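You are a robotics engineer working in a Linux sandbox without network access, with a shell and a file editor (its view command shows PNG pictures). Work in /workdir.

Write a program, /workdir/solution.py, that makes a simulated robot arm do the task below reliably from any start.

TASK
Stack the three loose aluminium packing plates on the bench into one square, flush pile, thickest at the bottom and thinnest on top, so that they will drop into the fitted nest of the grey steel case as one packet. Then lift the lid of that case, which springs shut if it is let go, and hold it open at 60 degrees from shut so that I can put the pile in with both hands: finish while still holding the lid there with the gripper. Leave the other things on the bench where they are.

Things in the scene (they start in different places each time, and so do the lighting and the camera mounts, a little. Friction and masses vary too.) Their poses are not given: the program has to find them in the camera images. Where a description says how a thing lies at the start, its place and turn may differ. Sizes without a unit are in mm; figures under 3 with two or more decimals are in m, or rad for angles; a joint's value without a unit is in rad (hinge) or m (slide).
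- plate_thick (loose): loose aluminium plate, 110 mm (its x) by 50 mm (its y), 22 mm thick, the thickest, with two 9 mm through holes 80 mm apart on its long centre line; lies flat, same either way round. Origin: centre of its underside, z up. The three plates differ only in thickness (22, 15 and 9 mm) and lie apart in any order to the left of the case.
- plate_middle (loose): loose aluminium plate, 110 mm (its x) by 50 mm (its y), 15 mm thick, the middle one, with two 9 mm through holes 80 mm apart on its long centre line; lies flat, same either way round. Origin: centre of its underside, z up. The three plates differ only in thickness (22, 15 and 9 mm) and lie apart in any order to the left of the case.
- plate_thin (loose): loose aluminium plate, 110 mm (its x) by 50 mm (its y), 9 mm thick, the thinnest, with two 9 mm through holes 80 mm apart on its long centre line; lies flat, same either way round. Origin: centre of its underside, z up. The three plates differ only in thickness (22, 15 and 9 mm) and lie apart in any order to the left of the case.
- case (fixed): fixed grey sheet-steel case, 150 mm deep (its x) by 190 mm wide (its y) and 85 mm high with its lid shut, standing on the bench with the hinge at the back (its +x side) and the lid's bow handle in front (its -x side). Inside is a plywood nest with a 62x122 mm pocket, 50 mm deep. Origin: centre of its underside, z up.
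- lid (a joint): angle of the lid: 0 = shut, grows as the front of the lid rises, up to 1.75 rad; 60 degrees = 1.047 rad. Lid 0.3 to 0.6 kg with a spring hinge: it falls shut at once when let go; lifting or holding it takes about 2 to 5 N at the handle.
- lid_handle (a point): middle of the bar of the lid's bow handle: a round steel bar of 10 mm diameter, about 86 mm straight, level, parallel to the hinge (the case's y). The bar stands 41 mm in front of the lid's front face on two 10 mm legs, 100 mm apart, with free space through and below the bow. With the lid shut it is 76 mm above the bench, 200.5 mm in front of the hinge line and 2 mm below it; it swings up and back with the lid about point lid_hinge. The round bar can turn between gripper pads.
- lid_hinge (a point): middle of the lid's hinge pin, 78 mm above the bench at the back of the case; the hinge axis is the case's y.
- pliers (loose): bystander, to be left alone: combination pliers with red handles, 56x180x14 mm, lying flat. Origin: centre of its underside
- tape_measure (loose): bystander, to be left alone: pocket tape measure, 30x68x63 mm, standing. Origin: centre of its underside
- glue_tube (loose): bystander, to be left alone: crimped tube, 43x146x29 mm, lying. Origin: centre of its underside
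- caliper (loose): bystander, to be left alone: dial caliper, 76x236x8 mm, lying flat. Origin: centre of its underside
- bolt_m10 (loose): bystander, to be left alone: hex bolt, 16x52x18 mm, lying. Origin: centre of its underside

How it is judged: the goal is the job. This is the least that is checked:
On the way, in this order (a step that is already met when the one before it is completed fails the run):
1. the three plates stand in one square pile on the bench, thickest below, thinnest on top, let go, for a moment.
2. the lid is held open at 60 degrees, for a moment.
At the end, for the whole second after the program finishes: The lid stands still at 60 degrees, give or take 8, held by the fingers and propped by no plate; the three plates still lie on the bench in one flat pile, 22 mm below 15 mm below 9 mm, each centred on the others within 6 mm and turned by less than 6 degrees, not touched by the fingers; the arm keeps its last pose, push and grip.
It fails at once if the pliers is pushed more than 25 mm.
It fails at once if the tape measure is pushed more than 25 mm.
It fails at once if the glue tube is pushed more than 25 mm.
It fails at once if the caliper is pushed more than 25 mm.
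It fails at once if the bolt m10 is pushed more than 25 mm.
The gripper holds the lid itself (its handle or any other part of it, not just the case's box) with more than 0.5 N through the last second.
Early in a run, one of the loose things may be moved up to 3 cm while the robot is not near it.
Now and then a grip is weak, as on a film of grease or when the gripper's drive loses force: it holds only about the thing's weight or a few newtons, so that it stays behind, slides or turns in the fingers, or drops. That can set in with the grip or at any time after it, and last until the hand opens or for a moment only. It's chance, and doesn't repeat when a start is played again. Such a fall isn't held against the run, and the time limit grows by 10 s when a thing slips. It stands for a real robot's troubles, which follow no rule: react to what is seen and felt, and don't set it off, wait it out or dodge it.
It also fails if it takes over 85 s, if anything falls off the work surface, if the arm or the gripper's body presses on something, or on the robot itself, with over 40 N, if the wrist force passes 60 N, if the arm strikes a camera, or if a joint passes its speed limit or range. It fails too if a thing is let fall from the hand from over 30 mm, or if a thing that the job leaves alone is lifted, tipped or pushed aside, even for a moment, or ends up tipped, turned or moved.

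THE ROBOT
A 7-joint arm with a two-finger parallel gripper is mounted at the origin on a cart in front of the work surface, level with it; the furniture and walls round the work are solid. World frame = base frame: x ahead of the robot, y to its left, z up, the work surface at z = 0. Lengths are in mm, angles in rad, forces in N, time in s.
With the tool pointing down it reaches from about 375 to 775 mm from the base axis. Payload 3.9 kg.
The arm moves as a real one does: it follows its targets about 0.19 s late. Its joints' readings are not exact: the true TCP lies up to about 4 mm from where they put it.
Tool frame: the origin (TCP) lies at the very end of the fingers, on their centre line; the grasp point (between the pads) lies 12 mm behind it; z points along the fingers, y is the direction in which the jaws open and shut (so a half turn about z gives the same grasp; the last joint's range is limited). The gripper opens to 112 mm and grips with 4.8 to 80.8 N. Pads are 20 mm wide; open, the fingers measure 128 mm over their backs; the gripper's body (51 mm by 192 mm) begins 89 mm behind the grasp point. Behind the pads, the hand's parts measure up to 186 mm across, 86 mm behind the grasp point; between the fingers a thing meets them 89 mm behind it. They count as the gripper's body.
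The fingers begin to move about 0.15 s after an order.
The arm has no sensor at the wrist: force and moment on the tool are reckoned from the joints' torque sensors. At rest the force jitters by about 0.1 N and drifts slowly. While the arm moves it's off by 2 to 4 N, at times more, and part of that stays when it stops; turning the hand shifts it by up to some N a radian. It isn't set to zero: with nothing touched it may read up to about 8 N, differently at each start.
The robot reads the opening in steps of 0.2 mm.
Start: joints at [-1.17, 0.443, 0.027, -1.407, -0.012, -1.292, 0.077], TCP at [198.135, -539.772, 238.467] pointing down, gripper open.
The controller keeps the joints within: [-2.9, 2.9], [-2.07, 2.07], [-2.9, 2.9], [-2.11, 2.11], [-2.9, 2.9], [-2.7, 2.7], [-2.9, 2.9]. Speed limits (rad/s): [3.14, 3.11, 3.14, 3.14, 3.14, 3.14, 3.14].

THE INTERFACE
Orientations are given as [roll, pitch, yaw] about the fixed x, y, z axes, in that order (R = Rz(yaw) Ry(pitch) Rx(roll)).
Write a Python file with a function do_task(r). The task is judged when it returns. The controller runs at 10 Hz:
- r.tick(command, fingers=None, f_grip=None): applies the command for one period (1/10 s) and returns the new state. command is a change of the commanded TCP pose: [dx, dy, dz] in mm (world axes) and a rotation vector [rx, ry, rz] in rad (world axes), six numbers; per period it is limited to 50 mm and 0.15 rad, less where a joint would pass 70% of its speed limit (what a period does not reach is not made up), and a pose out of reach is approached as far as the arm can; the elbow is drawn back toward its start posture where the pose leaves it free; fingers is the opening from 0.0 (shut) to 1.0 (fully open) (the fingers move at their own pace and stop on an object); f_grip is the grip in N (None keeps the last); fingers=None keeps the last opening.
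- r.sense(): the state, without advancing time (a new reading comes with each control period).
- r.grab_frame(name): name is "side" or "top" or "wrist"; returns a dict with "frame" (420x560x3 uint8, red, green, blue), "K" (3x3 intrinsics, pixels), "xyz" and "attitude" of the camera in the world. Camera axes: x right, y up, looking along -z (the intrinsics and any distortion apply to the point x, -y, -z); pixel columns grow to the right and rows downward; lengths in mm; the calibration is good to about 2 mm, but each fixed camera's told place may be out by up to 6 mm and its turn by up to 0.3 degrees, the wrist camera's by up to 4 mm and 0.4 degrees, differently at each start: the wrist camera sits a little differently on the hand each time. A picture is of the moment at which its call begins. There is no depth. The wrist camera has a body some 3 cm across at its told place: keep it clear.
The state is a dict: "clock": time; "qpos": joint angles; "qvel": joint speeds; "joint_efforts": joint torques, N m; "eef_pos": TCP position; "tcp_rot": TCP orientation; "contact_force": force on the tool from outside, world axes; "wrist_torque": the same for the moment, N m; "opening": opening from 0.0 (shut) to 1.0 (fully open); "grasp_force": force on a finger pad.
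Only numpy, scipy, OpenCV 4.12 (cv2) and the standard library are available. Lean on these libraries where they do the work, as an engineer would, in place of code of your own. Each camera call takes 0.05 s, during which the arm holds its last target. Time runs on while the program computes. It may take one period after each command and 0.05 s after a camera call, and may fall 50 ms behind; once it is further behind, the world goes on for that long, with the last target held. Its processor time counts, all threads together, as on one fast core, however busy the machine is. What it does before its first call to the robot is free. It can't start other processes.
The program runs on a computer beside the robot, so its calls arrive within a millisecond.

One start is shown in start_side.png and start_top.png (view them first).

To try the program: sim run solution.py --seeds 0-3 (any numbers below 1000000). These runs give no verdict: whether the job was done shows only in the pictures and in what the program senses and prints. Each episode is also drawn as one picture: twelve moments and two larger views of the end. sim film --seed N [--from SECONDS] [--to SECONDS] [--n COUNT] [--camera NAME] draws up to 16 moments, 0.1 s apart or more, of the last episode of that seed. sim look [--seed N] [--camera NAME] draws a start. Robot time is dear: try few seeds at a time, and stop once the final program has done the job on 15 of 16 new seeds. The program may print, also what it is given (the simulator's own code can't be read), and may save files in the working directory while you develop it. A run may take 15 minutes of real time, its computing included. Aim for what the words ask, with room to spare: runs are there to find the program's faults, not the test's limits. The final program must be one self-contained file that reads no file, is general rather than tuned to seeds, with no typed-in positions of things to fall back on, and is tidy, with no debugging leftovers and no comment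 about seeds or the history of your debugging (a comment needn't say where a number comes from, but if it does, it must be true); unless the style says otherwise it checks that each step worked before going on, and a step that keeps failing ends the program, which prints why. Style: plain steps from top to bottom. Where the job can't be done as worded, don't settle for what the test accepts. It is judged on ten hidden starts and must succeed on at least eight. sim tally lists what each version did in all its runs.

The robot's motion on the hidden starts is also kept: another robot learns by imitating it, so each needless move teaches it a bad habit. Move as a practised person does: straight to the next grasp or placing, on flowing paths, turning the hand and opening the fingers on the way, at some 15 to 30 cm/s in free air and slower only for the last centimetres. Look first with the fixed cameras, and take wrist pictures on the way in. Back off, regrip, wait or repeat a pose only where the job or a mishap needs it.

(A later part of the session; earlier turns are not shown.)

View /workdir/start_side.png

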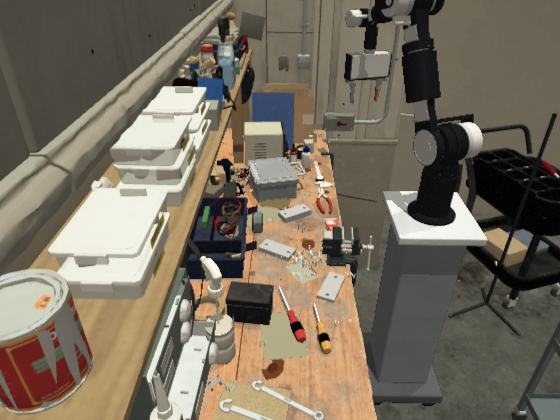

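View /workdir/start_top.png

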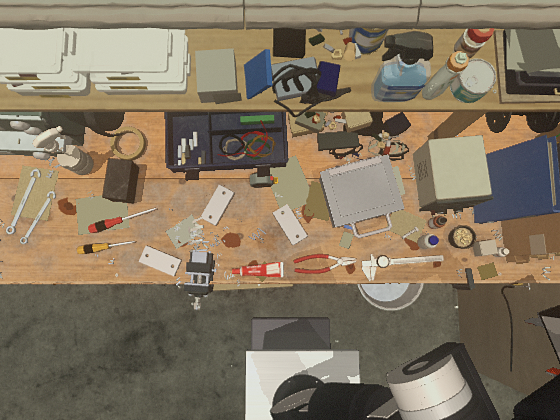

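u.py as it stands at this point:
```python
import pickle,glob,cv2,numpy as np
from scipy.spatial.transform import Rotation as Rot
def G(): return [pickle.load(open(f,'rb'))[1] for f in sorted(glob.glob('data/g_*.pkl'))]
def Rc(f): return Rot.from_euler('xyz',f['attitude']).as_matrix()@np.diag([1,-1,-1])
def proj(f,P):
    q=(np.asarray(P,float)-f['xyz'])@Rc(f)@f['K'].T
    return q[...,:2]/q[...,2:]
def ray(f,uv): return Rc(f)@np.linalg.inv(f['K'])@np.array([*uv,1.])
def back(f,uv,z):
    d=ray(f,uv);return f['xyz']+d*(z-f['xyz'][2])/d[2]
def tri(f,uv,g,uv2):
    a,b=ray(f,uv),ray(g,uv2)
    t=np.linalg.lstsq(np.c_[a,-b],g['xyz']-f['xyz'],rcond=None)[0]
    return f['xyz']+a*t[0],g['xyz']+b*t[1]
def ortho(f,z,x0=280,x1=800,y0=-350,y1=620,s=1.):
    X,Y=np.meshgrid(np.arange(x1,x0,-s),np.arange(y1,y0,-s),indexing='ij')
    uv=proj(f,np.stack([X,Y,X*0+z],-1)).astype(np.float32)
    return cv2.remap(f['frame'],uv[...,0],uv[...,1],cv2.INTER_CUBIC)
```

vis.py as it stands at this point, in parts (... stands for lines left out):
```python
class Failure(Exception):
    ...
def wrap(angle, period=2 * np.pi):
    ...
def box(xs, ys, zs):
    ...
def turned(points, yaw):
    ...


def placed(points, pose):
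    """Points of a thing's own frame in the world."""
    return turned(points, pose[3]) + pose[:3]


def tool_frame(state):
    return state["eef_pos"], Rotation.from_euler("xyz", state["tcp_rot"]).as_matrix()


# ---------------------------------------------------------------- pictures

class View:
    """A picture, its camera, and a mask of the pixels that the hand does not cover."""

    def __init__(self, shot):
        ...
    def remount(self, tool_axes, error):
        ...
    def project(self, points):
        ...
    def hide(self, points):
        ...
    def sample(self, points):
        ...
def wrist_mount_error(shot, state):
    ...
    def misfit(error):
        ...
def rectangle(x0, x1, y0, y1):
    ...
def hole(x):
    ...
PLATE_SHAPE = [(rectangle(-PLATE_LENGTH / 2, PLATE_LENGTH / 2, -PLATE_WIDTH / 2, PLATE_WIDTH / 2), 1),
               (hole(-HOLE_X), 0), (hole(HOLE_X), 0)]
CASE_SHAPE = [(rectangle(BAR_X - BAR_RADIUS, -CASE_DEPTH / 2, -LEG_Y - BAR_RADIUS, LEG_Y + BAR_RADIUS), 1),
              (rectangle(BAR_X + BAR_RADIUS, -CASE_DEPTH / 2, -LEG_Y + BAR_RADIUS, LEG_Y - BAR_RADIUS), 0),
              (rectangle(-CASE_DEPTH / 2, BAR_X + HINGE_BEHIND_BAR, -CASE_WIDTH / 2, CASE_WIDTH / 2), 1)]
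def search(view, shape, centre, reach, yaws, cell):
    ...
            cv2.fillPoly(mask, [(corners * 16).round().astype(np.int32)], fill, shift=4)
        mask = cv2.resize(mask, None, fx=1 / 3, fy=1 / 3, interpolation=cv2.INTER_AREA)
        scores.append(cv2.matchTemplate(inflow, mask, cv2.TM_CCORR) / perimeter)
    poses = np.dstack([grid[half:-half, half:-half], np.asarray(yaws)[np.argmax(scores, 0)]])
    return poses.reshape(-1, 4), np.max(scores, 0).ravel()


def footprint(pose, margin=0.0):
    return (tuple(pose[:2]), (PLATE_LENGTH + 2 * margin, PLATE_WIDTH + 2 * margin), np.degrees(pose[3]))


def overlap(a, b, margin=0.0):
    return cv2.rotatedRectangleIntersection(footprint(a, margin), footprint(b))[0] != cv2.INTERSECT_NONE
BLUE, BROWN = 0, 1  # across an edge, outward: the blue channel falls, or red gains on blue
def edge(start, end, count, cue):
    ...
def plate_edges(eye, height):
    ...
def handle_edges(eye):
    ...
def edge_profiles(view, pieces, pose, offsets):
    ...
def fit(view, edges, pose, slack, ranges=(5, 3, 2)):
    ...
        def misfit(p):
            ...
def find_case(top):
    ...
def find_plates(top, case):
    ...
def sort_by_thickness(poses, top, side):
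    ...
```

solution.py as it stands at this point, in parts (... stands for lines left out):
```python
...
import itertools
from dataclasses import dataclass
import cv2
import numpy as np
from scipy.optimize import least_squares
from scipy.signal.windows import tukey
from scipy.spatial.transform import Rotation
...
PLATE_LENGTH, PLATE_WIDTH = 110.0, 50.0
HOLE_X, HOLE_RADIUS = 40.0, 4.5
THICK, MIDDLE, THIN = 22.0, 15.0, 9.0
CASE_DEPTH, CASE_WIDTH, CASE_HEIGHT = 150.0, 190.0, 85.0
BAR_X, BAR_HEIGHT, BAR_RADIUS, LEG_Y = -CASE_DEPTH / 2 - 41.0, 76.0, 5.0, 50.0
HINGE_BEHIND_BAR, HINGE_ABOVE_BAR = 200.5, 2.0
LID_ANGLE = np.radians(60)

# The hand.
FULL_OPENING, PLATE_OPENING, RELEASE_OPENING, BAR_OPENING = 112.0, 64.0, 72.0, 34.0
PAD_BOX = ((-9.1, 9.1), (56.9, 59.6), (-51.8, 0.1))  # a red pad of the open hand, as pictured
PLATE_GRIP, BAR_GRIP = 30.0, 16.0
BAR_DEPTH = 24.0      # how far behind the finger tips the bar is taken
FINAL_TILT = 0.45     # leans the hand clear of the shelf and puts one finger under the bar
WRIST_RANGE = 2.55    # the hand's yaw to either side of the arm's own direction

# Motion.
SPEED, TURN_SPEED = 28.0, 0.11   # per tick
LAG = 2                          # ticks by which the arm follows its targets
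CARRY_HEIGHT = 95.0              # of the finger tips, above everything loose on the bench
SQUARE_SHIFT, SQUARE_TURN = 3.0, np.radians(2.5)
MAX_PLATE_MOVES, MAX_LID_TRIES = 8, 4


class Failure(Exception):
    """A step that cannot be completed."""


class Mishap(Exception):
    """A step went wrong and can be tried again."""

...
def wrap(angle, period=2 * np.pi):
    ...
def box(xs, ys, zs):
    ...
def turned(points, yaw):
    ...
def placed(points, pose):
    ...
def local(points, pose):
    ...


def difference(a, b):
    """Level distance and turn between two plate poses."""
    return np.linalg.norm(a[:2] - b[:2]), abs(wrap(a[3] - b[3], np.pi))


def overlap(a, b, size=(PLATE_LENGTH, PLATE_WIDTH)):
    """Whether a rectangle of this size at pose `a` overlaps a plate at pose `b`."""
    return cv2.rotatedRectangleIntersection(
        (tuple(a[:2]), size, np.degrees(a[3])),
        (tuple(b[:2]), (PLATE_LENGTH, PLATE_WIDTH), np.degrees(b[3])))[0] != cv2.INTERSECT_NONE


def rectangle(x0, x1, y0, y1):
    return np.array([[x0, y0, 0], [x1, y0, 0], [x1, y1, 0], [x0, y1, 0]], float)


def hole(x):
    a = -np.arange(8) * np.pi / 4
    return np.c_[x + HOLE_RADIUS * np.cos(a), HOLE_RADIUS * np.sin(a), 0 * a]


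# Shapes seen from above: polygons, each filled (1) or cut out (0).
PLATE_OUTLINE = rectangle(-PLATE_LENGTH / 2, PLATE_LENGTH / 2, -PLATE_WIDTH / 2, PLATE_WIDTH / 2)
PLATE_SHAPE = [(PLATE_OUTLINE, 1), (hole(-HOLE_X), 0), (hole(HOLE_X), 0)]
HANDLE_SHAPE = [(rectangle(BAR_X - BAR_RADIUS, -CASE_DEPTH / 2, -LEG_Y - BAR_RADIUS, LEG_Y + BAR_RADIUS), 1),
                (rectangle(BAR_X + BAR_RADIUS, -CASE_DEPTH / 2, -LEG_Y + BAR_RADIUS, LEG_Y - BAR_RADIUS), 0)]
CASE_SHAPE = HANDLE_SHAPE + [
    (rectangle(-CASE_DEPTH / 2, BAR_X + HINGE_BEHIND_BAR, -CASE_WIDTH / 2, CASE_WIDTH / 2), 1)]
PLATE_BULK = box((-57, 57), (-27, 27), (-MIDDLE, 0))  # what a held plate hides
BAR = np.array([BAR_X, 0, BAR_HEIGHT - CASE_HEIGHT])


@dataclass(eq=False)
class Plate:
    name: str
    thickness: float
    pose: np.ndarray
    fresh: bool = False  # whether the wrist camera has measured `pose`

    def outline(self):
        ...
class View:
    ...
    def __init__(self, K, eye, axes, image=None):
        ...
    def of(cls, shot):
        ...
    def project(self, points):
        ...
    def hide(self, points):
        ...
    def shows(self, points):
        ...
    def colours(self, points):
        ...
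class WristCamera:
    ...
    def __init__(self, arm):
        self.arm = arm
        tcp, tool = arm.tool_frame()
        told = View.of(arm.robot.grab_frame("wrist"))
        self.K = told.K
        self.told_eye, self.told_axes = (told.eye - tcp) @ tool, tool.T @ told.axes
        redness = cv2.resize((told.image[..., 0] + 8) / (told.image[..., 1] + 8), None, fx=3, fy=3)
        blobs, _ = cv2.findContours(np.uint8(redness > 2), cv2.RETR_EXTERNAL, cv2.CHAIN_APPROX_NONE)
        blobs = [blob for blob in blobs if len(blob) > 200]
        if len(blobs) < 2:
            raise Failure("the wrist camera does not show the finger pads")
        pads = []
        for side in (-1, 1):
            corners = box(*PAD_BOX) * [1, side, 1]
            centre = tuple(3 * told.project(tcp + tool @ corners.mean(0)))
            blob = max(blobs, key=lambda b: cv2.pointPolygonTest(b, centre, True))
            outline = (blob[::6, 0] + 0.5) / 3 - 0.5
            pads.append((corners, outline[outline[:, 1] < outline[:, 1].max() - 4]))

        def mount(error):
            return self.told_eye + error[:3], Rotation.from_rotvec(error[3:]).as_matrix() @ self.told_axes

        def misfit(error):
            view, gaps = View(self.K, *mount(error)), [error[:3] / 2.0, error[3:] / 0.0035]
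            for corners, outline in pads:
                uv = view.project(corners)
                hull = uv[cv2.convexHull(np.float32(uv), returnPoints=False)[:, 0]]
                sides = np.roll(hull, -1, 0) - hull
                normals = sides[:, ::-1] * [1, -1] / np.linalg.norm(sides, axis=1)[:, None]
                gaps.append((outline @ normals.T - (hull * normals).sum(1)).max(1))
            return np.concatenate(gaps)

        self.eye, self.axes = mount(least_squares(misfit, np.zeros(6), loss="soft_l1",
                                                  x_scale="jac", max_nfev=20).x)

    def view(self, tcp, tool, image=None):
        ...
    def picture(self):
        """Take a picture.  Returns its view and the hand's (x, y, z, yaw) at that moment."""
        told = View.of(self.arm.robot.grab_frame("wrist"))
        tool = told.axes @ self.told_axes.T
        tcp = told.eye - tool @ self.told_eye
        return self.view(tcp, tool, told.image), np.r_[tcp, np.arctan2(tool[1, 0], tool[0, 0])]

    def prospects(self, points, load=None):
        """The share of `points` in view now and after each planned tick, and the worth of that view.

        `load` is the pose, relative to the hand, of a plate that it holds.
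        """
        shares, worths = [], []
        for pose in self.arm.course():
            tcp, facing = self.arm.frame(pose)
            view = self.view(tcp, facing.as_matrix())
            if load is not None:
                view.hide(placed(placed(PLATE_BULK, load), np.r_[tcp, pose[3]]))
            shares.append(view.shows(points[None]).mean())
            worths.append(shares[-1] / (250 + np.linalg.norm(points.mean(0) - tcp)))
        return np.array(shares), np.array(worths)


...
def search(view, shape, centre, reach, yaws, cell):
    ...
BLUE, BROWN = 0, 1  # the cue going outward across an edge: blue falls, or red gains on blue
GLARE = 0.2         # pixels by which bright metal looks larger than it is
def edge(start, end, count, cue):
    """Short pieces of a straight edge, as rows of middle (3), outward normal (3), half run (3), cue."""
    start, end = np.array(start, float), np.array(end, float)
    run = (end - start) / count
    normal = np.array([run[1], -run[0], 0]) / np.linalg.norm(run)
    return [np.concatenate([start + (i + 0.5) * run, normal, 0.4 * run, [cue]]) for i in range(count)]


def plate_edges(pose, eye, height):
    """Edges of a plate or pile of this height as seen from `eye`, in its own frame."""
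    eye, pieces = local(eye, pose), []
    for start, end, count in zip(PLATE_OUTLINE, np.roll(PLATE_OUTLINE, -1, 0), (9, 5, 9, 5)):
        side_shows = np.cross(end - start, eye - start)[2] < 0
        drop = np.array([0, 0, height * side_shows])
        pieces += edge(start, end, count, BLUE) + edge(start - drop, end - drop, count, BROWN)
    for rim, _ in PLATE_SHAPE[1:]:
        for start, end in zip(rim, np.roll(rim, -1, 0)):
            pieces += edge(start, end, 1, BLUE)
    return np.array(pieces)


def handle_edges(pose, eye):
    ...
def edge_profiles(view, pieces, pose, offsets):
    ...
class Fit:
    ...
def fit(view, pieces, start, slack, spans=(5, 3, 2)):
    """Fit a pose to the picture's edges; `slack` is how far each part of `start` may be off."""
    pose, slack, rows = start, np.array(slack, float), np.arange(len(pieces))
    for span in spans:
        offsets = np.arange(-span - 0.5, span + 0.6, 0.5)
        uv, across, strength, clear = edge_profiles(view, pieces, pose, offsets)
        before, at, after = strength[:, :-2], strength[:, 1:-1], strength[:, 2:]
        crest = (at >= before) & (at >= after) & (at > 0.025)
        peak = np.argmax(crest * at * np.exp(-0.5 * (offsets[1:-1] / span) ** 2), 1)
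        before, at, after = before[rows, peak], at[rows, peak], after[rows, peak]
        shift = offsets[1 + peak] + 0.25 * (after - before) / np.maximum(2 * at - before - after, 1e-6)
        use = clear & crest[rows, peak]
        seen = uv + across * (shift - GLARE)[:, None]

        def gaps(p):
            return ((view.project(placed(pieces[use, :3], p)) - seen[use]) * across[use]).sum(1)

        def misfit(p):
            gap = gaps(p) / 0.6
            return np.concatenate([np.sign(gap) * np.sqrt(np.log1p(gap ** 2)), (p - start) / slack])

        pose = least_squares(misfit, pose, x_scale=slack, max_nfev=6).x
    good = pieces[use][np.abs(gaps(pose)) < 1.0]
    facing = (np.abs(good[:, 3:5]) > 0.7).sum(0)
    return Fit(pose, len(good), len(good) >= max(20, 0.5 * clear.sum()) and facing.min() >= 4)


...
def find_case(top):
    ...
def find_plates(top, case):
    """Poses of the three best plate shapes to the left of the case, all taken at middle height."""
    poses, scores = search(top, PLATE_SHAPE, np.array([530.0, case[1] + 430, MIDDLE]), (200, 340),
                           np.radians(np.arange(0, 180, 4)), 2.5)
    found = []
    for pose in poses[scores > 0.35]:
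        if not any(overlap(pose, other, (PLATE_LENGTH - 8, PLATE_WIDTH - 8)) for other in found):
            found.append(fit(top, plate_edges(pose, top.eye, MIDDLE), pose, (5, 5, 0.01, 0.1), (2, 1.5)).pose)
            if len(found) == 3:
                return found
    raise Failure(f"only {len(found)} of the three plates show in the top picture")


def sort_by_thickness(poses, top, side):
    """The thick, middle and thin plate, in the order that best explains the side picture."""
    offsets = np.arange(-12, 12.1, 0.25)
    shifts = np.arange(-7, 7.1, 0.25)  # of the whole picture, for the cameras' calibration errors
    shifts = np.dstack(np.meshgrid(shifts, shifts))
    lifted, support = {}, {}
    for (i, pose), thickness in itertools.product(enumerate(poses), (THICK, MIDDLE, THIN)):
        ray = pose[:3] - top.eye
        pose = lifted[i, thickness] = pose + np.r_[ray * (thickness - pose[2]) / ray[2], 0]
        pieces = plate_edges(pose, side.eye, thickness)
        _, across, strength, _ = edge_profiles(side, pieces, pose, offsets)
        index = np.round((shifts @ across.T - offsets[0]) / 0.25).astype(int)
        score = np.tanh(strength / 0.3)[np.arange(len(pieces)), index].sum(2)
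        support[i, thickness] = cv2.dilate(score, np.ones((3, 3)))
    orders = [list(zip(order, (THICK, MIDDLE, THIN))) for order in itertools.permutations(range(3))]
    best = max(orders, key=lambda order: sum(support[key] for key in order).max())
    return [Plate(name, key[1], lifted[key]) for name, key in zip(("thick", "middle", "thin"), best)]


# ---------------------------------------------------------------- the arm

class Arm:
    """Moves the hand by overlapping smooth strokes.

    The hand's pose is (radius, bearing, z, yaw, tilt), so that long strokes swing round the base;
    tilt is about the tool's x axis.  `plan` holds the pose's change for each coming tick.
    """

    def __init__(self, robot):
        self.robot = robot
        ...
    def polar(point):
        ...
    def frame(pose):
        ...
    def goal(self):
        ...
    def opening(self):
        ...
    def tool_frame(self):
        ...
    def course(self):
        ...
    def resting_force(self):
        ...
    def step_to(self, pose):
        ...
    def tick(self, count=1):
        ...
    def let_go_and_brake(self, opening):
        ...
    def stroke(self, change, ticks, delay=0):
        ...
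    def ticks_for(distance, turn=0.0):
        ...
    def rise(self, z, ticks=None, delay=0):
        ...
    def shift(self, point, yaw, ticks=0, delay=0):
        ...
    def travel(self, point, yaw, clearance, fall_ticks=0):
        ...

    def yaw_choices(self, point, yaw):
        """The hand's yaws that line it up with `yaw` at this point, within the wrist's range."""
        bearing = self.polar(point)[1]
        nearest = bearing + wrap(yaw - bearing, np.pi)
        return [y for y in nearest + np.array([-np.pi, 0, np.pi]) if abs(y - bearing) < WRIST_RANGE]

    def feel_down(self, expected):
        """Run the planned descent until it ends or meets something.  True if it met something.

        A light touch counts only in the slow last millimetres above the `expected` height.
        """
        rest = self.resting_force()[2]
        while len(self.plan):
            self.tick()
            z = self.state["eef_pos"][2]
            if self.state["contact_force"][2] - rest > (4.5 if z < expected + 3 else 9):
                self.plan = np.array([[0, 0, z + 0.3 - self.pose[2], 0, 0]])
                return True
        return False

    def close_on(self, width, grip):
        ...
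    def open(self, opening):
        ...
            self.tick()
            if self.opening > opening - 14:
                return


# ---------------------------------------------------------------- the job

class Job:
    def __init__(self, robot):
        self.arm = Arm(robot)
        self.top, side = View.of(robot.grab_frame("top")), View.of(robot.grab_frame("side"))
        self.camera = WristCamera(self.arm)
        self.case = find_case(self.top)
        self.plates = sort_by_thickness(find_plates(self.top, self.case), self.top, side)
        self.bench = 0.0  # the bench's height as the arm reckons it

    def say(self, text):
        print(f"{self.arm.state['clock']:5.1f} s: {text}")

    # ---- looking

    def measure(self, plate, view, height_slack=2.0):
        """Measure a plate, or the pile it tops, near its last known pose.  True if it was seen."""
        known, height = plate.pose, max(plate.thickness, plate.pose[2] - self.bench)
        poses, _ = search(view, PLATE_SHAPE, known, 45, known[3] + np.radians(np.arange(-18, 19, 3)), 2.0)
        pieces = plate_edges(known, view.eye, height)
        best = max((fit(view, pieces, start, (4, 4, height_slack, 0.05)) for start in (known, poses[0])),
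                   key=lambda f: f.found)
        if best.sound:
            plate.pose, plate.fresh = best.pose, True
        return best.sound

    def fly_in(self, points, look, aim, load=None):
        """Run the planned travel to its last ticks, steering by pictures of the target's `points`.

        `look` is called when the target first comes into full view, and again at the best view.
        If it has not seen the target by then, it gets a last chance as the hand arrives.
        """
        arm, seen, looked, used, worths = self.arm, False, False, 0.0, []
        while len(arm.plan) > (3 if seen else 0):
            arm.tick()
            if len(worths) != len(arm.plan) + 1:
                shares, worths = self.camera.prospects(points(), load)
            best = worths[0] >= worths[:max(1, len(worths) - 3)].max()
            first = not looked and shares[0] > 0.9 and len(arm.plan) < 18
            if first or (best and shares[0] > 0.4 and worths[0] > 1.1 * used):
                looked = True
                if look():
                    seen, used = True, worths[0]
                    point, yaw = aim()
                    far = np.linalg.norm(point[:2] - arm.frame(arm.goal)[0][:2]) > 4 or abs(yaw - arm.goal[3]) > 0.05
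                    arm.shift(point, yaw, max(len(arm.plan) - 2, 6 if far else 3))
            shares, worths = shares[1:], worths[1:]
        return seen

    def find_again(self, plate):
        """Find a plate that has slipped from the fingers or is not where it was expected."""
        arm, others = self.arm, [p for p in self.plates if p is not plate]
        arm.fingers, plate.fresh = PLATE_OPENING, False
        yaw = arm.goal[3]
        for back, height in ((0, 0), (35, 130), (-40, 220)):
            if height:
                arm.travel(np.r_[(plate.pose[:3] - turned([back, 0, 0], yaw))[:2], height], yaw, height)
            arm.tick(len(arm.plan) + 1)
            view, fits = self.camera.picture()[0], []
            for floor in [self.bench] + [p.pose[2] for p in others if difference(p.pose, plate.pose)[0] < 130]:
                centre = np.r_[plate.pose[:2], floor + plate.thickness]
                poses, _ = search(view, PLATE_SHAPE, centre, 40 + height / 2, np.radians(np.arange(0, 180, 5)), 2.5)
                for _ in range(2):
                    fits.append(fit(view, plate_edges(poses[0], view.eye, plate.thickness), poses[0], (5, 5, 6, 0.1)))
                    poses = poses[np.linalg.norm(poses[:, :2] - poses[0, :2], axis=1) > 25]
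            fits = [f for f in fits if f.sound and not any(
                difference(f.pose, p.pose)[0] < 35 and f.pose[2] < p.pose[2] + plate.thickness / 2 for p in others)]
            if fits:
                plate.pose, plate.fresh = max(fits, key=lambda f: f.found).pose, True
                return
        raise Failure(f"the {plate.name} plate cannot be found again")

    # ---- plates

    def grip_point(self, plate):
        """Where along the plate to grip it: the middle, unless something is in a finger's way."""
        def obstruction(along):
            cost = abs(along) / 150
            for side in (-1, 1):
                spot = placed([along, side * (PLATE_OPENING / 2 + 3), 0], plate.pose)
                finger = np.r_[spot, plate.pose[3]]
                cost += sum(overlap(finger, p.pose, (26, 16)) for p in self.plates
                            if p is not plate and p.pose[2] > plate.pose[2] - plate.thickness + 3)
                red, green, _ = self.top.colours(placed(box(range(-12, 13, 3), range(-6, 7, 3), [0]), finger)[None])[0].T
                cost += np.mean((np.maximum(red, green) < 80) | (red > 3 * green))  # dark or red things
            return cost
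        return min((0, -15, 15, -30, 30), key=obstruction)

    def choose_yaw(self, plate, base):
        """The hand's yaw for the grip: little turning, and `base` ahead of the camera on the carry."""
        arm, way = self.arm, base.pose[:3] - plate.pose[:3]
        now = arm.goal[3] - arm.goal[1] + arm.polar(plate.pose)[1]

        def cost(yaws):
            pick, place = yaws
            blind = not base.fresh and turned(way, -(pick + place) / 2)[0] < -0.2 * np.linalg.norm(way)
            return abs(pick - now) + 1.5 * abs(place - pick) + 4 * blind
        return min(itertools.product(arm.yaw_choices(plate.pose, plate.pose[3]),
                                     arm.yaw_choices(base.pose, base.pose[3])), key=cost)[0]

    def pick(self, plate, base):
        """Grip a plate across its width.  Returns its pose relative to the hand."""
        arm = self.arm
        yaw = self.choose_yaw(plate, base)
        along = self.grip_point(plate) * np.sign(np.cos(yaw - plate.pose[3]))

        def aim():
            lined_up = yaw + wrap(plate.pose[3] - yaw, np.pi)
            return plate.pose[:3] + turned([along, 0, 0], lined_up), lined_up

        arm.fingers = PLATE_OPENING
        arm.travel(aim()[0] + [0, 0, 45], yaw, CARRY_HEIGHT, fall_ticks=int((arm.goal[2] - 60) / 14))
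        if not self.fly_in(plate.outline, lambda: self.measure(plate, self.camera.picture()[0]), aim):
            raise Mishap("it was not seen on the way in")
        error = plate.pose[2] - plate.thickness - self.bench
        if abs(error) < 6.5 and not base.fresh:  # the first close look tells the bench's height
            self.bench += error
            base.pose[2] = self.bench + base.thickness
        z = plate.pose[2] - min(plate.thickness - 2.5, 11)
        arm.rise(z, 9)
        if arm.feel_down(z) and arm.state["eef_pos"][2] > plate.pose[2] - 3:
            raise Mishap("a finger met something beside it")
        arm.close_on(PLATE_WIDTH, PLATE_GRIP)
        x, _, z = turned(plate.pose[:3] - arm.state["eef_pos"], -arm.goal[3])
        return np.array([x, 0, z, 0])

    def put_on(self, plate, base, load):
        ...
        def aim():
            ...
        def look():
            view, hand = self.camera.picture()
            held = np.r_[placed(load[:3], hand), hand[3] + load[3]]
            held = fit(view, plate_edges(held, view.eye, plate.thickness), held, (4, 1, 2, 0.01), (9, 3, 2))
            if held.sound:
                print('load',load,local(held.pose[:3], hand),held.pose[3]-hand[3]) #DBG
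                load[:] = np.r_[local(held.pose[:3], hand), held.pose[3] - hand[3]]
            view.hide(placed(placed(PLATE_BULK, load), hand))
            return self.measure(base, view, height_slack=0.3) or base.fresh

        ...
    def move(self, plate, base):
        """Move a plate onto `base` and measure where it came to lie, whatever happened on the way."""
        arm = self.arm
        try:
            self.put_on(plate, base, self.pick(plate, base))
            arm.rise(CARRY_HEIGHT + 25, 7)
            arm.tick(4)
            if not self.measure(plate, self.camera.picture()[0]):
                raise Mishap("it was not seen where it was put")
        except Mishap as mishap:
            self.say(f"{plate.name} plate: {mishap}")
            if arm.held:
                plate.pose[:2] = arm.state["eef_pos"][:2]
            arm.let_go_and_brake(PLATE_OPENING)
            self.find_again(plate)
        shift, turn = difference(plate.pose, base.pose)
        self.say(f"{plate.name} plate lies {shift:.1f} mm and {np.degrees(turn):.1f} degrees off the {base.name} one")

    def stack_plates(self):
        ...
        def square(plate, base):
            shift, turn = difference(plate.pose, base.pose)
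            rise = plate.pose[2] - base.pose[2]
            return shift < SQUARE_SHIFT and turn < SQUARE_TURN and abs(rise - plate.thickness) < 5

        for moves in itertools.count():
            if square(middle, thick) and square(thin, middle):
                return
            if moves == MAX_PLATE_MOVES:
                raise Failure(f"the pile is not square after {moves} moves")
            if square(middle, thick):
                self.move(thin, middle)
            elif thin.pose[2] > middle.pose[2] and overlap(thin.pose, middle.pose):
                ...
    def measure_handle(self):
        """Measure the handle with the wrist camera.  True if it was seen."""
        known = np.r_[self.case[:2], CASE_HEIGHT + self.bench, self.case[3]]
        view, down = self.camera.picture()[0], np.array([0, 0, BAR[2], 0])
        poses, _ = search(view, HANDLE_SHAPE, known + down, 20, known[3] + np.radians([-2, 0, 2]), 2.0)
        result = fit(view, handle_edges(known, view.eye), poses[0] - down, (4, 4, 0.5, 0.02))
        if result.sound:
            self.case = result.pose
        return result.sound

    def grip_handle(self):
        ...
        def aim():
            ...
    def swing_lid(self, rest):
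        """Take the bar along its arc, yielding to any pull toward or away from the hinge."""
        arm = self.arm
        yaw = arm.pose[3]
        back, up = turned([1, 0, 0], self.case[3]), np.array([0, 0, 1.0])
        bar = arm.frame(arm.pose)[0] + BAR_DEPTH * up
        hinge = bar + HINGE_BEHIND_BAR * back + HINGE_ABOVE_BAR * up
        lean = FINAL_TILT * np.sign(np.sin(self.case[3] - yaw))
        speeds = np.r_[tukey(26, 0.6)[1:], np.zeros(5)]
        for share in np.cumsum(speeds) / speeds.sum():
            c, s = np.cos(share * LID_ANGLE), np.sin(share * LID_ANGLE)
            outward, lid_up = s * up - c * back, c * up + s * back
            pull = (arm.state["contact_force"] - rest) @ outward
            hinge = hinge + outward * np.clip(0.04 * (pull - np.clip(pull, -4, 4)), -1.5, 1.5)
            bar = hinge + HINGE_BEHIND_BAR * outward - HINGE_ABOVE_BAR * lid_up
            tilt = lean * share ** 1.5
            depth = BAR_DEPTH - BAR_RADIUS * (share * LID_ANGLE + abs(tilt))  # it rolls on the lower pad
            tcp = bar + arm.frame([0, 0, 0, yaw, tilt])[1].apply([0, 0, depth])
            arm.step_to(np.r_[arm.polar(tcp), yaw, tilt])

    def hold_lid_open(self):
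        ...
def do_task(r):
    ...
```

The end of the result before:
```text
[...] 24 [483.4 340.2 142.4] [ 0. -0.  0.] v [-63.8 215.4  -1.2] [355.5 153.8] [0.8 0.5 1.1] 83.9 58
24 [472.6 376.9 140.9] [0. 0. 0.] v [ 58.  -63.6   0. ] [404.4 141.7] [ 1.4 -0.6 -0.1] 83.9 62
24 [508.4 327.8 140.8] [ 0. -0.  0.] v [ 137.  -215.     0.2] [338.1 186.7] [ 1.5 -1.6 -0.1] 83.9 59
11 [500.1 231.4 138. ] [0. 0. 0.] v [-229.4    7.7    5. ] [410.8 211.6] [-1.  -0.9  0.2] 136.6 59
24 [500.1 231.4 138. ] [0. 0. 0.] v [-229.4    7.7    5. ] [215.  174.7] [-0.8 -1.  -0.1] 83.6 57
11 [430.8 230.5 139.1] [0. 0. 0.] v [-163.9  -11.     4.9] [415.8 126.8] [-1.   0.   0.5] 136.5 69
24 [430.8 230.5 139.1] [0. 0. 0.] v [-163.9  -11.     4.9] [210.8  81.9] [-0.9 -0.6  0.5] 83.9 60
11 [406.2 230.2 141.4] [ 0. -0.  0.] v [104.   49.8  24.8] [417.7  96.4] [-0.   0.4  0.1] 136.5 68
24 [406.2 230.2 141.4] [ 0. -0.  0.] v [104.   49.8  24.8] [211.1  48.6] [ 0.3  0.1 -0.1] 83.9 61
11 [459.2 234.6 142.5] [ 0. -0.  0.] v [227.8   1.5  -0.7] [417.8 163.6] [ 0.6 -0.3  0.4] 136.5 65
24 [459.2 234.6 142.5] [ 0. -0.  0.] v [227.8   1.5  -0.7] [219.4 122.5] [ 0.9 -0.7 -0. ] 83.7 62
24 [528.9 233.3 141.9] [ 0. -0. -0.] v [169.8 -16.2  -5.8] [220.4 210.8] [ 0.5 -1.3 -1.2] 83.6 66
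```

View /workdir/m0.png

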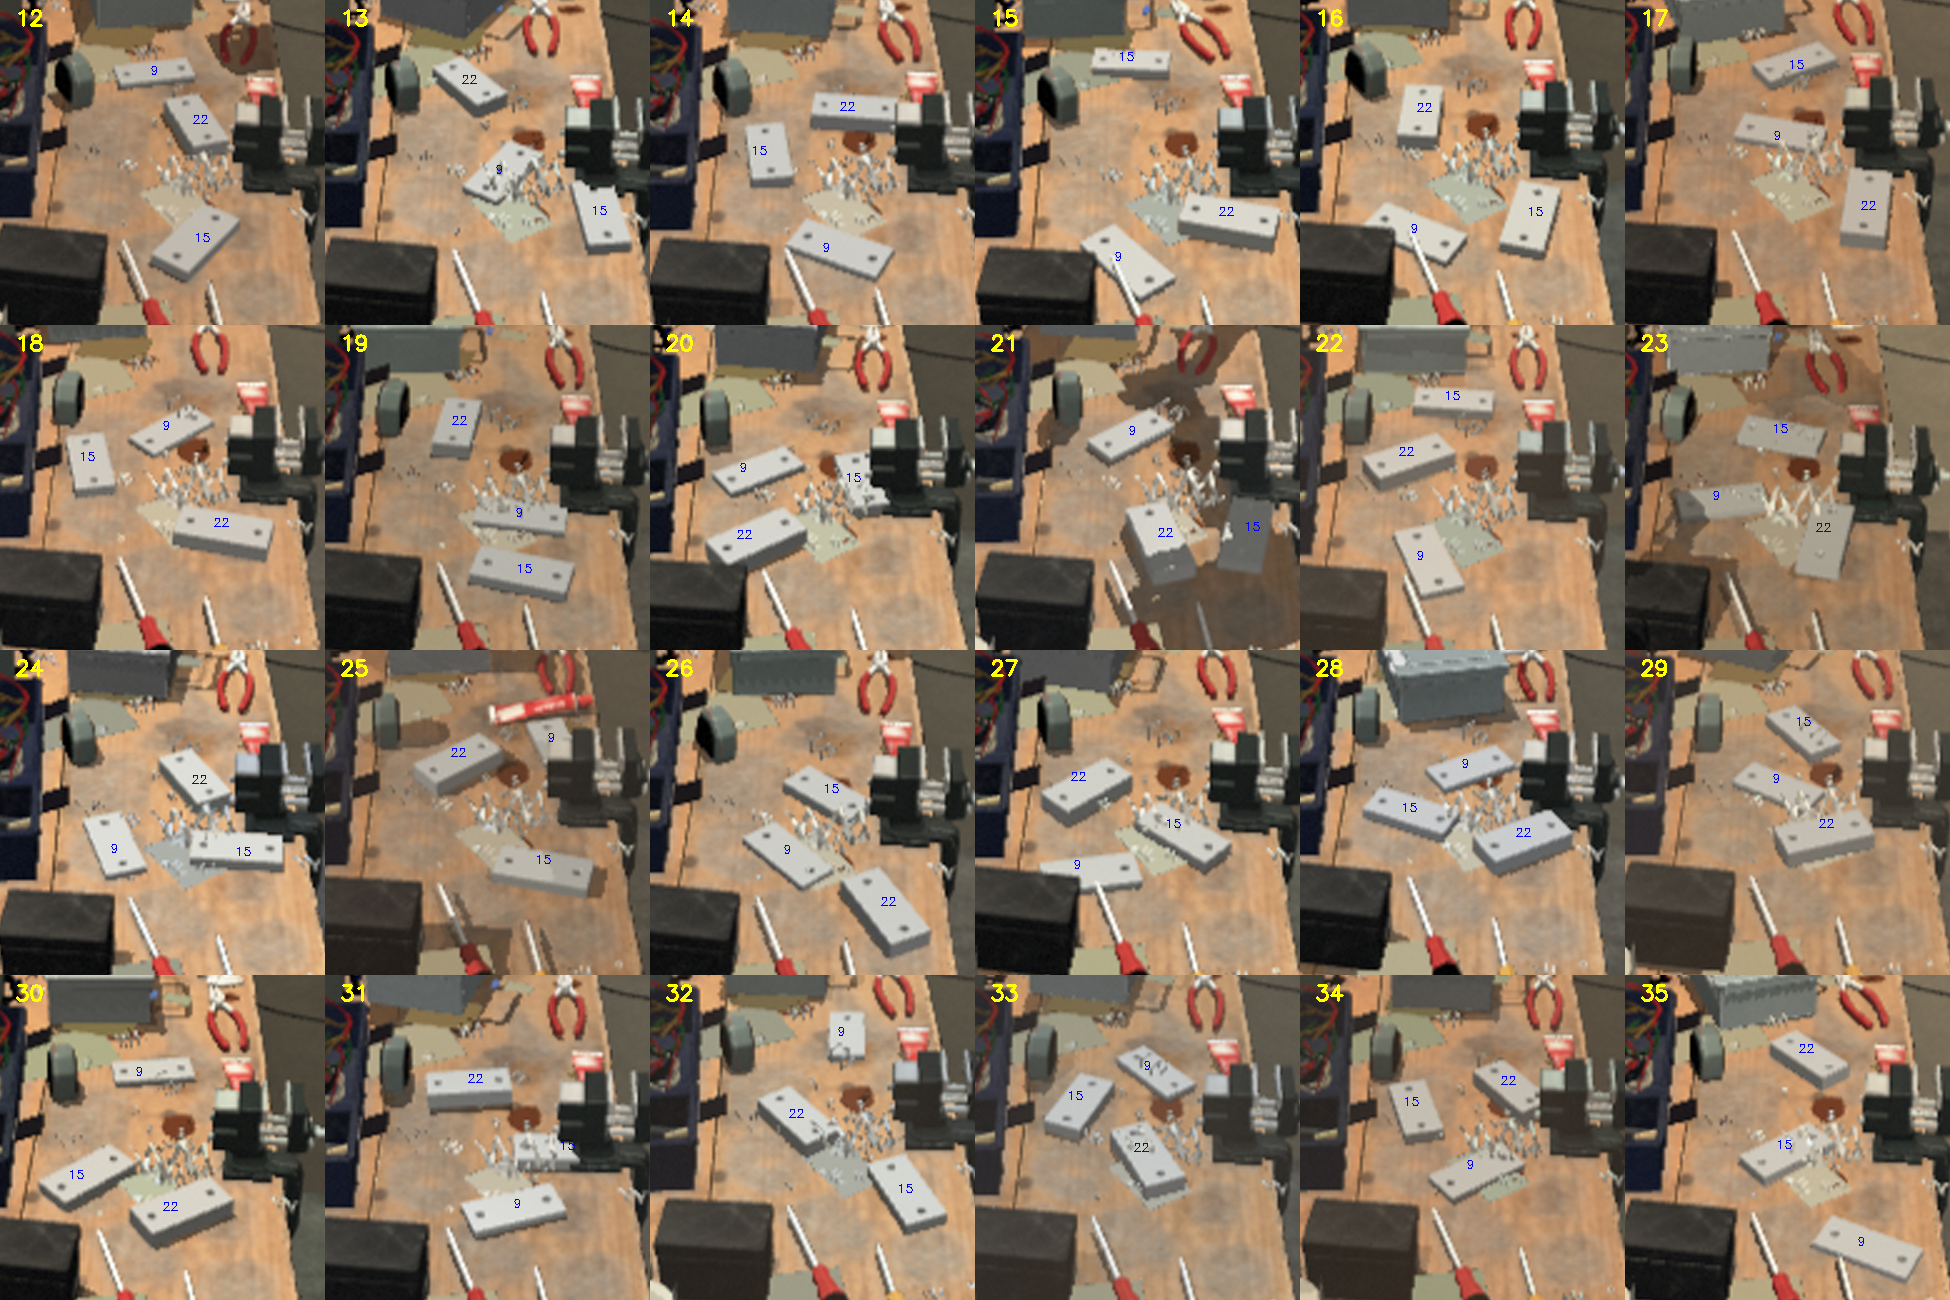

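```bash
cd /workdir; cat solution.py > ex.py; cat >> ex.py <<'E'
def do_task(r):
    np.set_printoptions(precision=1,suppress=True)
    a=Arm(r); a.fingers=0
    def run():
        a.tick(len(a.plan))
    def probe(p,d,n,yaw=0.):
        a.travel(np.array(p,float),yaw,150);run();a.tick(3)
        f0=a.resting_force();p=np.array(p,float)
        for i in range(n):
            p+=1.6*np.array(d); a.step_to(np.r_[a.polar(p),yaw,0])
            if np.linalg.norm(a.state['contact_force']-f0)>6:
                print('hit',a.state['eef_pos'],a.state['contact_force']-f0);break
        else: print('free',a.state['eef_pos'])
        a.step_to(np.r_[a.polar(p-10*np.array(d)),yaw,0]);a.tick(2)
        a.rise(150,4);run()
    a.shift(np.array([450,100,0.]),0.);run()
    probe([322,222,102],[0,1,0],28)
    probe([322,340,102],[0,-1,0],28)
    probe([368,283,102],[-1,0,0],20)
    probe([672,200,112],[0,0,-1],22)
E
sim run ex.py --seeds 0
python3 - <<'E'
from u import *
g=G()[0];f,s=g['top'],g['side']
cv2.imwrite('m0.png',np.hstack([cv2.resize(f['frame'][100:260,140:500,::-1],None,fx=4,fy=4,interpolation=cv2.INTER_CUBIC),cv2.resize(s['frame'][120:280,170:310,::-1],None,fx=4,fy=4,interpolation=cv2.INTER_CUBIC)]))
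E
```

View /workdir/m0.png

```text
seed 0: ran (19.9 s)
  peaks (forces smoothed over 0.04 s; joint_speed as a share of its limit): {'wrist_N': 13.05, 'joint_speed': 0.29}
  printed:
    hit [322.  247.4 102.6] [ 1.8 -6.3  3.2]
    hit [321.2 329.9 102.2] [-0.6  6.9 -6.8]
    hit [348.1 282.8 102.7] [ 8.6 -1.9 -2.6]
    hit [672.1 199.6  82.3] [-3.6  1.3  7.8]
seed 0 drawn, picture: /workdir/pics/film_44_0.png
1 run
```

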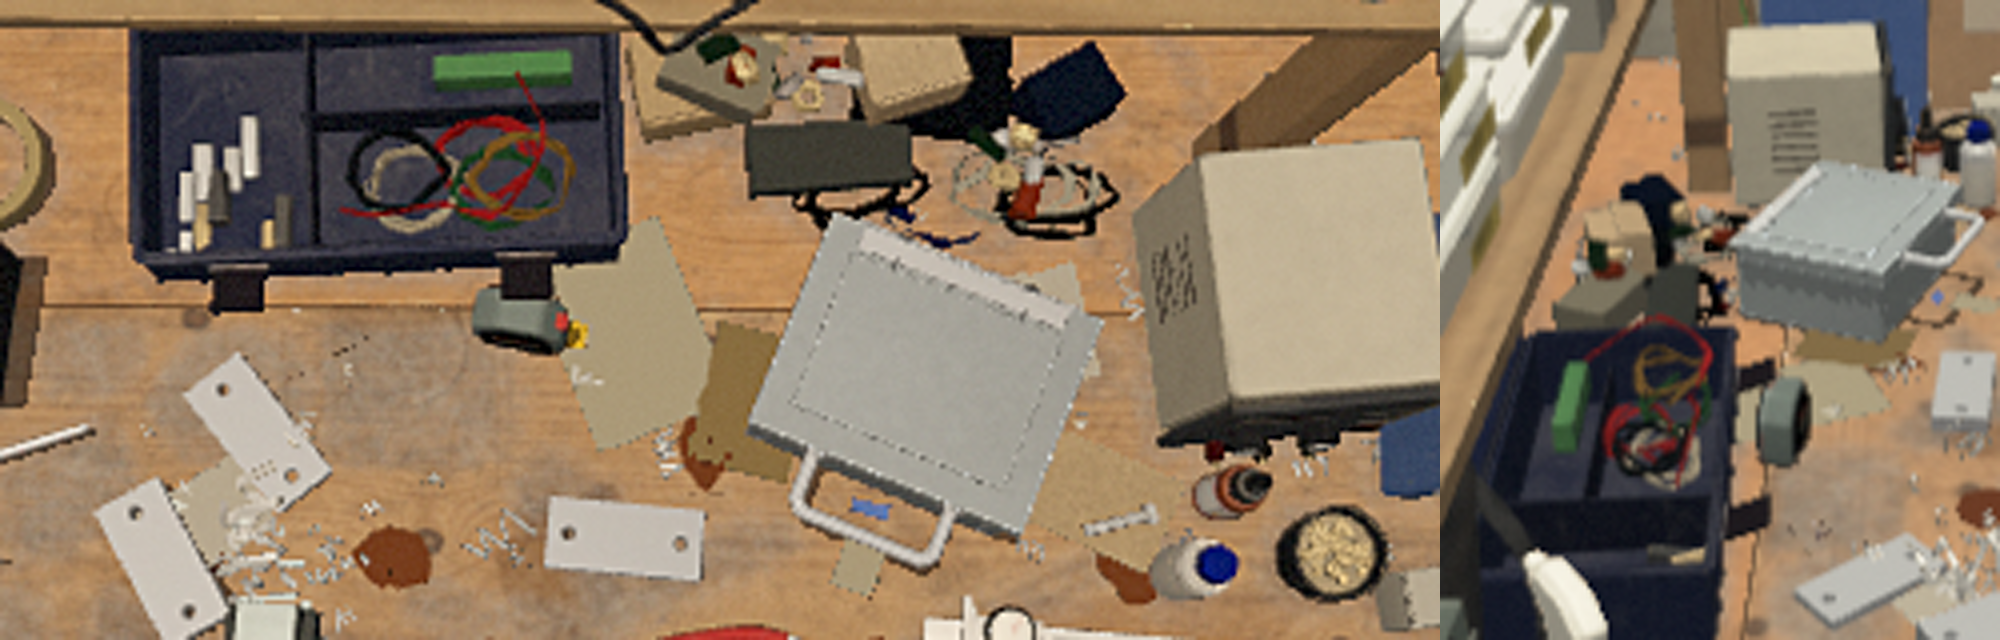

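```bash
cd /workdir; cat > ed.py <<'E'
s=open('solution.py').read()
def rep(a,b):
    global s
    assert s.count(a)==1,(a,s.count(a)); s=s.replace(a,b)
def between(a,b,new):
    global s
    i=s.index(a);j=s.index(b,i); s=s[:i]+new+s[j:]
def save(): open('solution.py','w').write(s)
E
python3 - <<'E'
exec(open('ed.py').read())
between("# The hand.","class Failure",'''# The bench's fixed furniture, which the hand has to keep clear of.
VICE_JAW = ((300.0, 288.5), (84.0, 75.0), 0.0)  # centre, size and turn, seen from above
VICE_TOP = 109.0
SHELF_SAFE_X = 550.0  # farther out than this, a raised hand comes near the shelf

# The hand.
FULL_OPENING, PLATE_OPENING, RELEASE_OPENING, BAR_OPENING = 112.0, 64.0, 72.0, 34.0
PAD_BOX = ((-9.1, 9.1), (56.9, 59.6), (-51.8, 0.1))  # a red pad of the open hand, as pictured
WIDE_PARTS = (((52, 194), 101.0), ((36, PLATE_OPENING + 76), 92.0))  # size, and height above the TCP
PLATE_GRIP, BAR_GRIP = 35.0, 16.0
BAR_DEPTH = 24.0    # how far behind the finger tips the bar is taken
FINAL_TILT = 0.45   # leans the hand clear of the shelf and puts one finger under the bar
WRIST_RANGE = 2.55  # of the hand's yaw, to either side of the arm's own direction
BLUR_DELAY = 0.005  # seconds by which a blurred picture trails the moving camera

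# Motion.
SPEED, TURN_SPEED = 28.0, 0.11  # per tick
LAG = 2                         # ticks by which the arm follows its targets
CARRY_HEIGHT = 95.0             # of the finger tips, above everything loose on the bench
EASY_RADIUS = 470.0             # paths bow outward rather than pass nearer the base than this
SQUARE_SHIFT, SQUARE_TURN = 3.0, np.radians(2.5)
MAX_PLATE_MOVES, MAX_LID_TRIES = 8, 4


''')
between("def overlap(","def rectangle(",'''def footprint(pose, size=(PLATE_LENGTH, PLATE_WIDTH)):
    return tuple(pose[:2]), size, np.degrees(pose[3])


def overlap(a, b):
    return cv2.rotatedRectangleIntersection(a, b)[0] != cv2.INTERSECT_NONE


def bearing(point):
    return np.arctan2(point[1], point[0])


def facing(yaw, tilt=0.0):
    """The hand's orientation: pointing down, then tilted about the tool's x axis."""
    return Rotation.from_euler("xyz", [np.pi + tilt, 0, yaw])


''')
rep("overlap(pose, other, (PLATE_LENGTH - 8, PLATE_WIDTH - 8))","overlap(footprint(pose, (PLATE_LENGTH - 8, PLATE_WIDTH - 8)), footprint(other))")
rep("overlap(thin.pose, middle.pose)","overlap(footprint(thin.pose), footprint(middle.pose))")
rep("tcp, tool = arm.tool_frame()","tcp, tool = tool_frame(arm.state)")
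rep("def footprint(",'''def tool_frame(state):
    return state["eef_pos"], Rotation.from_euler("xyz", state["tcp_rot"]).as_matrix()


def footprint(''')
rep('''        return self.view(tcp, tool, told.image), np.r_''','''        next_tcp, next_tool = tool_frame(self.arm.robot.sense())
        back = -BLUR_DELAY / 0.05  # as a share of the motion during the camera call
        tcp = tcp + back * (next_tcp - tcp)
        tool = Rotation.from_rotvec(back * Rotation.from_matrix(next_tool @ tool.T).as_rotvec()).as_matrix() @ tool
        return self.view(tcp, tool, told.image), np.r_''')
rep('''            tcp, facing = self.arm.frame(pose)
            view = self.view(tcp, facing.as_matrix())
''','''            view = self.view(pose[:3], facing(*pose[3:]).as_matrix())
''')
rep("np.r_[tcp, pose[3]]))","pose))")
rep("points.mean(0) - tcp","points.mean(0) - pose[:3]")
between('''    The hand's pose is (radius''',"    def feel_down",'''    The hand's pose is (x, y, z, yaw, tilt).  `plan` holds its change for each coming tick.
    """

    def __init__(self, robot):
        self.robot = robot
        self.state = robot.sense()
        self.pose = np.r_[self.state["eef_pos"], self.state["tcp_rot"][2], 0.0]
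        self.trail = [self.pose] * LAG
        self.plan = np.zeros((0, 5))
        self.fingers, self.grip = FULL_OPENING, PLATE_GRIP
        self.held = None  # the width of what is between the fingers
        self.forces = [self.state["contact_force"]]

    @property
    def goal(self):
        return self.pose + self.plan.sum(0)

    @property
    def opening(self):
        return self.state["opening"] * FULL_OPENING

    def course(self):
        """Where the hand is now and will be after each planned tick."""
        return np.vstack([self.trail, self.pose, self.pose + np.cumsum(self.plan, 0)])[:len(self.plan) + 1]

    def resting_force(self):
        return np.median(self.forces[-5:], axis=0)

    def step_to(self, pose):
        turn = facing(*pose[3:]) * facing(*self.pose[3:]).inv()
        self.state = self.robot.tick(np.r_[pose[:3] - self.pose[:3], turn.as_rotvec()],
                                     fingers=self.fingers / FULL_OPENING, f_grip=self.grip)
        self.trail, self.pose = self.trail[1:] + [self.pose], pose
        self.forces.append(self.state["contact_force"])
        if self.held and self.opening < self.held - 4:
            raise Mishap("it slipped from the fingers")

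    def tick(self, count=1):
        for _ in range(count):
            change, self.plan = self.plan[:1].sum(0), self.plan[1:]
            self.step_to(self.pose + change)

    def let_go_and_brake(self, opening):
        self.fingers, self.held = opening, None
        self.plan = self.plan[:1].sum(0) * np.array([[0.7], [0.4], [0.15]])

    def stroke(self, change, ticks, delay=0, bow=np.zeros(5)):
        """Lay a stroke with smooth ends over those already planned; `bow` bends its middle."""
        speeds = tukey(ticks + 2, min(1.0, 9 / (ticks + 1)))[:-1]
        share = np.cumsum(speeds) / speeds.sum()
        self.plan = np.pad(self.plan, ((0, max(0, delay + ticks - len(self.plan))), (0, 0)))
        self.plan[delay:delay + ticks] += np.diff(np.outer(share, change)
                                                  + np.outer(4 * share * (1 - share), bow), axis=0)

    @staticmethod
    def ticks_for(distance, turn=0.0):
        cruise = max(abs(distance) / SPEED, abs(turn) / TURN_SPEED)
        return max(3, int(np.ceil(cruise + min(3.5, 2 * np.sqrt(cruise)))))

    def to_height(self, z, ticks=None, delay=0):
        change = z - self.goal[2]
        self.stroke([0, 0, change, 0, 0], ticks or self.ticks_for(change), delay)

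    def to_above(self, point, yaw, ticks=0, delay=0):
        """Plan a level stroke to above this point, hand upright.  Returns the tick at which it ends."""
        goal = self.goal
        change = np.r_[point[:2], goal[2], yaw, 0] - goal
        middle = goal[:2] + change[:2] / 2
        radius = min(EASY_RADIUS, (np.linalg.norm(goal[:2]) + np.linalg.norm(point[:2])) / 2)
        bow = middle * max(0.0, radius / np.linalg.norm(middle) - 1)
        length = np.hypot(np.linalg.norm(change[:2]), 3 * np.linalg.norm(bow))
        ticks = max(ticks, self.ticks_for(length, np.abs(change[3:]).max()))
        self.stroke(change, ticks, delay, np.r_[bow, 0, 0, 0])
        return delay + ticks

    def travel(self, point, yaw, clearance):
        """Plan one arch: up to `clearance`, across, and down to `point` as the crossing ends."""
        if np.linalg.norm(self.goal[:2] - point[:2]) < 8 and abs(yaw - self.goal[3]) < 0.1:
            clearance = point[2]
        if self.goal[2] < clearance:
            self.to_height(clearance)
        heights = self.pose[2] + np.r_[0, np.cumsum(self.plan[:, 2])]
        end = self.to_above(point, yaw, delay=int(np.argmax(heights >= clearance - 45)))
        ticks = self.ticks_for(1.4 * (self.goal[2] - point[2])) + 1
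        self.to_height(point[2], ticks, max(0, end + 2 - ticks))

    @staticmethod
    def yaw_choices(point, yaw):
        """The hand's yaws that line it up with `yaw` at this point, within the wrist's range."""
        nearest = wrap(yaw - bearing(point), np.pi)
        return [bearing(point) + y for y in nearest + np.array([-np.pi, 0, np.pi]) if abs(y) < WRIST_RANGE]

''')
s=s.replace("arm.rise(","arm.to_height(").replace("arm.shift(","arm.to_above(").replace("arm.frame(arm.goal)[0][:2]","arm.goal[:2]")
rep("(4.5 if z","(5.5 if z")
rep("arm.goal[3] - arm.goal[1] + arm.polar(plate.pose)[1]","arm.goal[3] - bearing(arm.goal) + bearing(plate.pose)")
rep("bar = arm.frame(arm.pose)[0] +","bar = arm.pose[:3] +")
rep('''            tcp = bar + arm.frame([0, 0, 0, yaw, tilt])[1].apply([0, 0, depth])
            arm.step_to(np.r_[arm.polar(tcp), yaw, tilt])''','''            arm.step_to(np.r_[bar + facing(yaw, tilt).apply([0, 0, depth]), yaw, tilt])''')
rep("Edges of a plate or pile of this height","Edges of a plate of this thickness")
rep("def plate_edges(pose, eye, height):","def plate_edges(pose, eye, thickness):");rep("height * side_shows","thickness * side_shows")
rep("max(20, 0.5 * clear.sum())","max(16, 0.5 * clear.sum())")
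between("    def measure(self","    def fly_in",'''    def measure(self, plate, view, height_slack=0.3):
        """Measure a plate near its last known pose.  True if it was seen."""
        known = plate.pose
        poses, _ = search(view, PLATE_SHAPE, known, 45, known[3] + np.radians(np.arange(-18, 19, 3)), 2.0)
        starts = [known, poses[0]]
        if known[2] > self.bench + plate.thickness + 5:  # the ends of the plates below can mislead
            starts += [np.r_[placed([x, 0, 0], poses[0]), poses[0, 3]] for x in (-3.5, 3.5)]
        pieces = plate_edges(poses[0], view.eye, plate.thickness)
        best = max((fit(view, pieces, start, (4, 4, height_slack, 0.05), (3, 2)) for start in starts),
                   key=lambda f: f.found)
        if best.sound:
            plate.pose, plate.fresh = best.pose, True
        return best.sound

    def set_bench(self, height):
        """Take this as the bench's height, and move all known heights with it."""
        change = np.clip(height, -4, 4) - self.bench
        self.bench += change
        for pose in [self.case] + [plate.pose for plate in self.plates]:
            pose[2] += change

''')
rep("arm.travel(np.r_[(plate.pose[:3] - turned([back, 0, 0], yaw))[:2], height], yaw, height)","""x, y, _ = plate.pose[:3] - turned([back, 0, 0], yaw)
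                arm.travel(np.array([min(x, SHELF_SAFE_X), y, height]), yaw, height)""")
between("    def grip_point(","    def choose_yaw",'''    def choose_grip(self, plate, clutter):
        """Where along the plate to grip it, and how deep: in the middle, unless something is in the way."""
        def judge(along):
            hand = np.r_[placed([along, 0, 0], plate.pose), plate.pose[3]]
            depth = min([plate.thickness - 2.5, 10.0] + [
                plate.pose[2] + height - self.bench - VICE_TOP
                for size, height in WIDE_PARTS if overlap(footprint(hand, size), VICE_JAW)])
            blocked = sum(overlap(footprint(finger, (26, 16)), footprint(other.pose))
                          for finger in finger_spots(plate, along) for other in self.plates
                          if other is not plate and other.pose[2] > plate.pose[2] - depth - 1)
            return abs(along) / 60 + clutter[along] + 2 * blocked + max(0, 6 - depth), along, depth

        _, along, depth = min(map(judge, GRIP_PLACES))
        if depth < 2.5:
            raise Failure(f"the vice keeps the hand from the {plate.name} plate")
        return along, depth

    def clutter(self, plate, along):
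        """How much of the fingers' landing spots is black or bright red in the top picture."""
        patch = box(range(-12, 13, 3), range(-6, 7, 3), [0])
        red, green, _ = self.top.colours(np.array([placed(patch, f) for f in finger_spots(plate, along)])).T
        return 2 * np.mean((np.maximum(red, green) < 60) | ((red > 3.5 * green) & (red > 120)))

''')
rep("class Job:",'''def finger_spots(plate, along):
    return [np.r_[placed([along, side * (PLATE_OPENING / 2 + 3), 0], plate.pose), plate.pose[3]]
            for side in (-1, 1)]


class Job:''')
rep("SQUARE_SHIFT, SQUARE_TURN =","GRIP_PLACES = (0, -14, 14, -28, 28, -42, 42)  # along a plate, from its middle\nSQUARE_SHIFT, SQUARE_TURN =")
between("        along = self.grip_point(plate)","        if arm.feel_down(z) and",'''        clutter = {along: self.clutter(plate, along) for along in GRIP_PLACES}
        first = not any(p.fresh for p in self.plates)

        def aim():
            along, _ = self.choose_grip(plate, clutter)
            return placed([along, 0, 0], plate.pose), yaw + wrap(plate.pose[3] - yaw, np.pi)

        def look():
            seen = self.measure(plate, self.camera.picture()[0], 2.0 if first else 0.3)
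            if seen and first:  # the plate's size in the picture tells the bench's height
                height, plate.pose[2] = plate.pose[2] - plate.thickness, self.bench + plate.thickness
                self.set_bench(height)
            return seen

        arm.fingers = PLATE_OPENING
        arm.travel(aim()[0] + [0, 0, 45], yaw, CARRY_HEIGHT)
        if not self.fly_in(plate.outline, look, aim):
            raise Mishap("it was not seen on the way in")
        z = plate.pose[2] - self.choose_grip(plate, clutter)[1]
        print('grip',self.choose_grip(plate, clutter),'bench',self.bench) #DBG
        arm.to_height(z, 9)
''')
rep("self.measure(base, view, height_slack=0.3) or base.fresh","""self.refresh(base, view)""")
rep("    def set_bench(",'''    def refresh(self, plate, view):
        """Measure a plate on the move, which overrules a measurement at rest only if it has shifted."""
        known, at_rest = plate.pose, plate.at_rest
        if self.measure(plate, view) and at_rest:
            if difference(known, plate.pose)[0] < 5:
                plate.pose = known
            else:
                plate.at_rest = False
        return plate.fresh

    def set_bench(''')
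rep("has measured `pose`\n","has measured `pose`\n    at_rest: bool = False  # whether it did so from straight above, after setting it down\n")
rep('''                raise Mishap("it was not seen where it was put")
''','''                raise Mishap("it was not seen where it was put")
            plate.at_rest = True
''')
rep("arm.fingers, plate.fresh = PLATE_OPENING, False\n        yaw","plate.at_rest = False\n        yaw")
rep("known = np.r_[self.case[:2], CASE_HEIGHT + self.bench, self.case[3]]\n        view, down = self.camera.picture()[0],","known, view, down = self.case, self.camera.picture()[0],")
rep('''                load[:] = np.r_[local(held.pose[:3], hand), held.pose[3] - hand[3]]
''','''                load[:] = np.r_[local(held.pose[:3], hand), held.pose[3] - hand[3]]
''')
save()
E
grep -n "load\[" solution.py
```

```text
721:            lined_up = yaw + wrap(base.pose[3] - load[3] - yaw, np.pi)
722:            return base.pose[:3] + [0, 0, plate.thickness] - turned(load[:3], lined_up), lined_up
726:            held = np.r_[placed(load[:3], hand), hand[3] + load[3]]
730:                load[:] = np.r_[local(held.pose[:3], hand), held.pose[3] - hand[3]]
```

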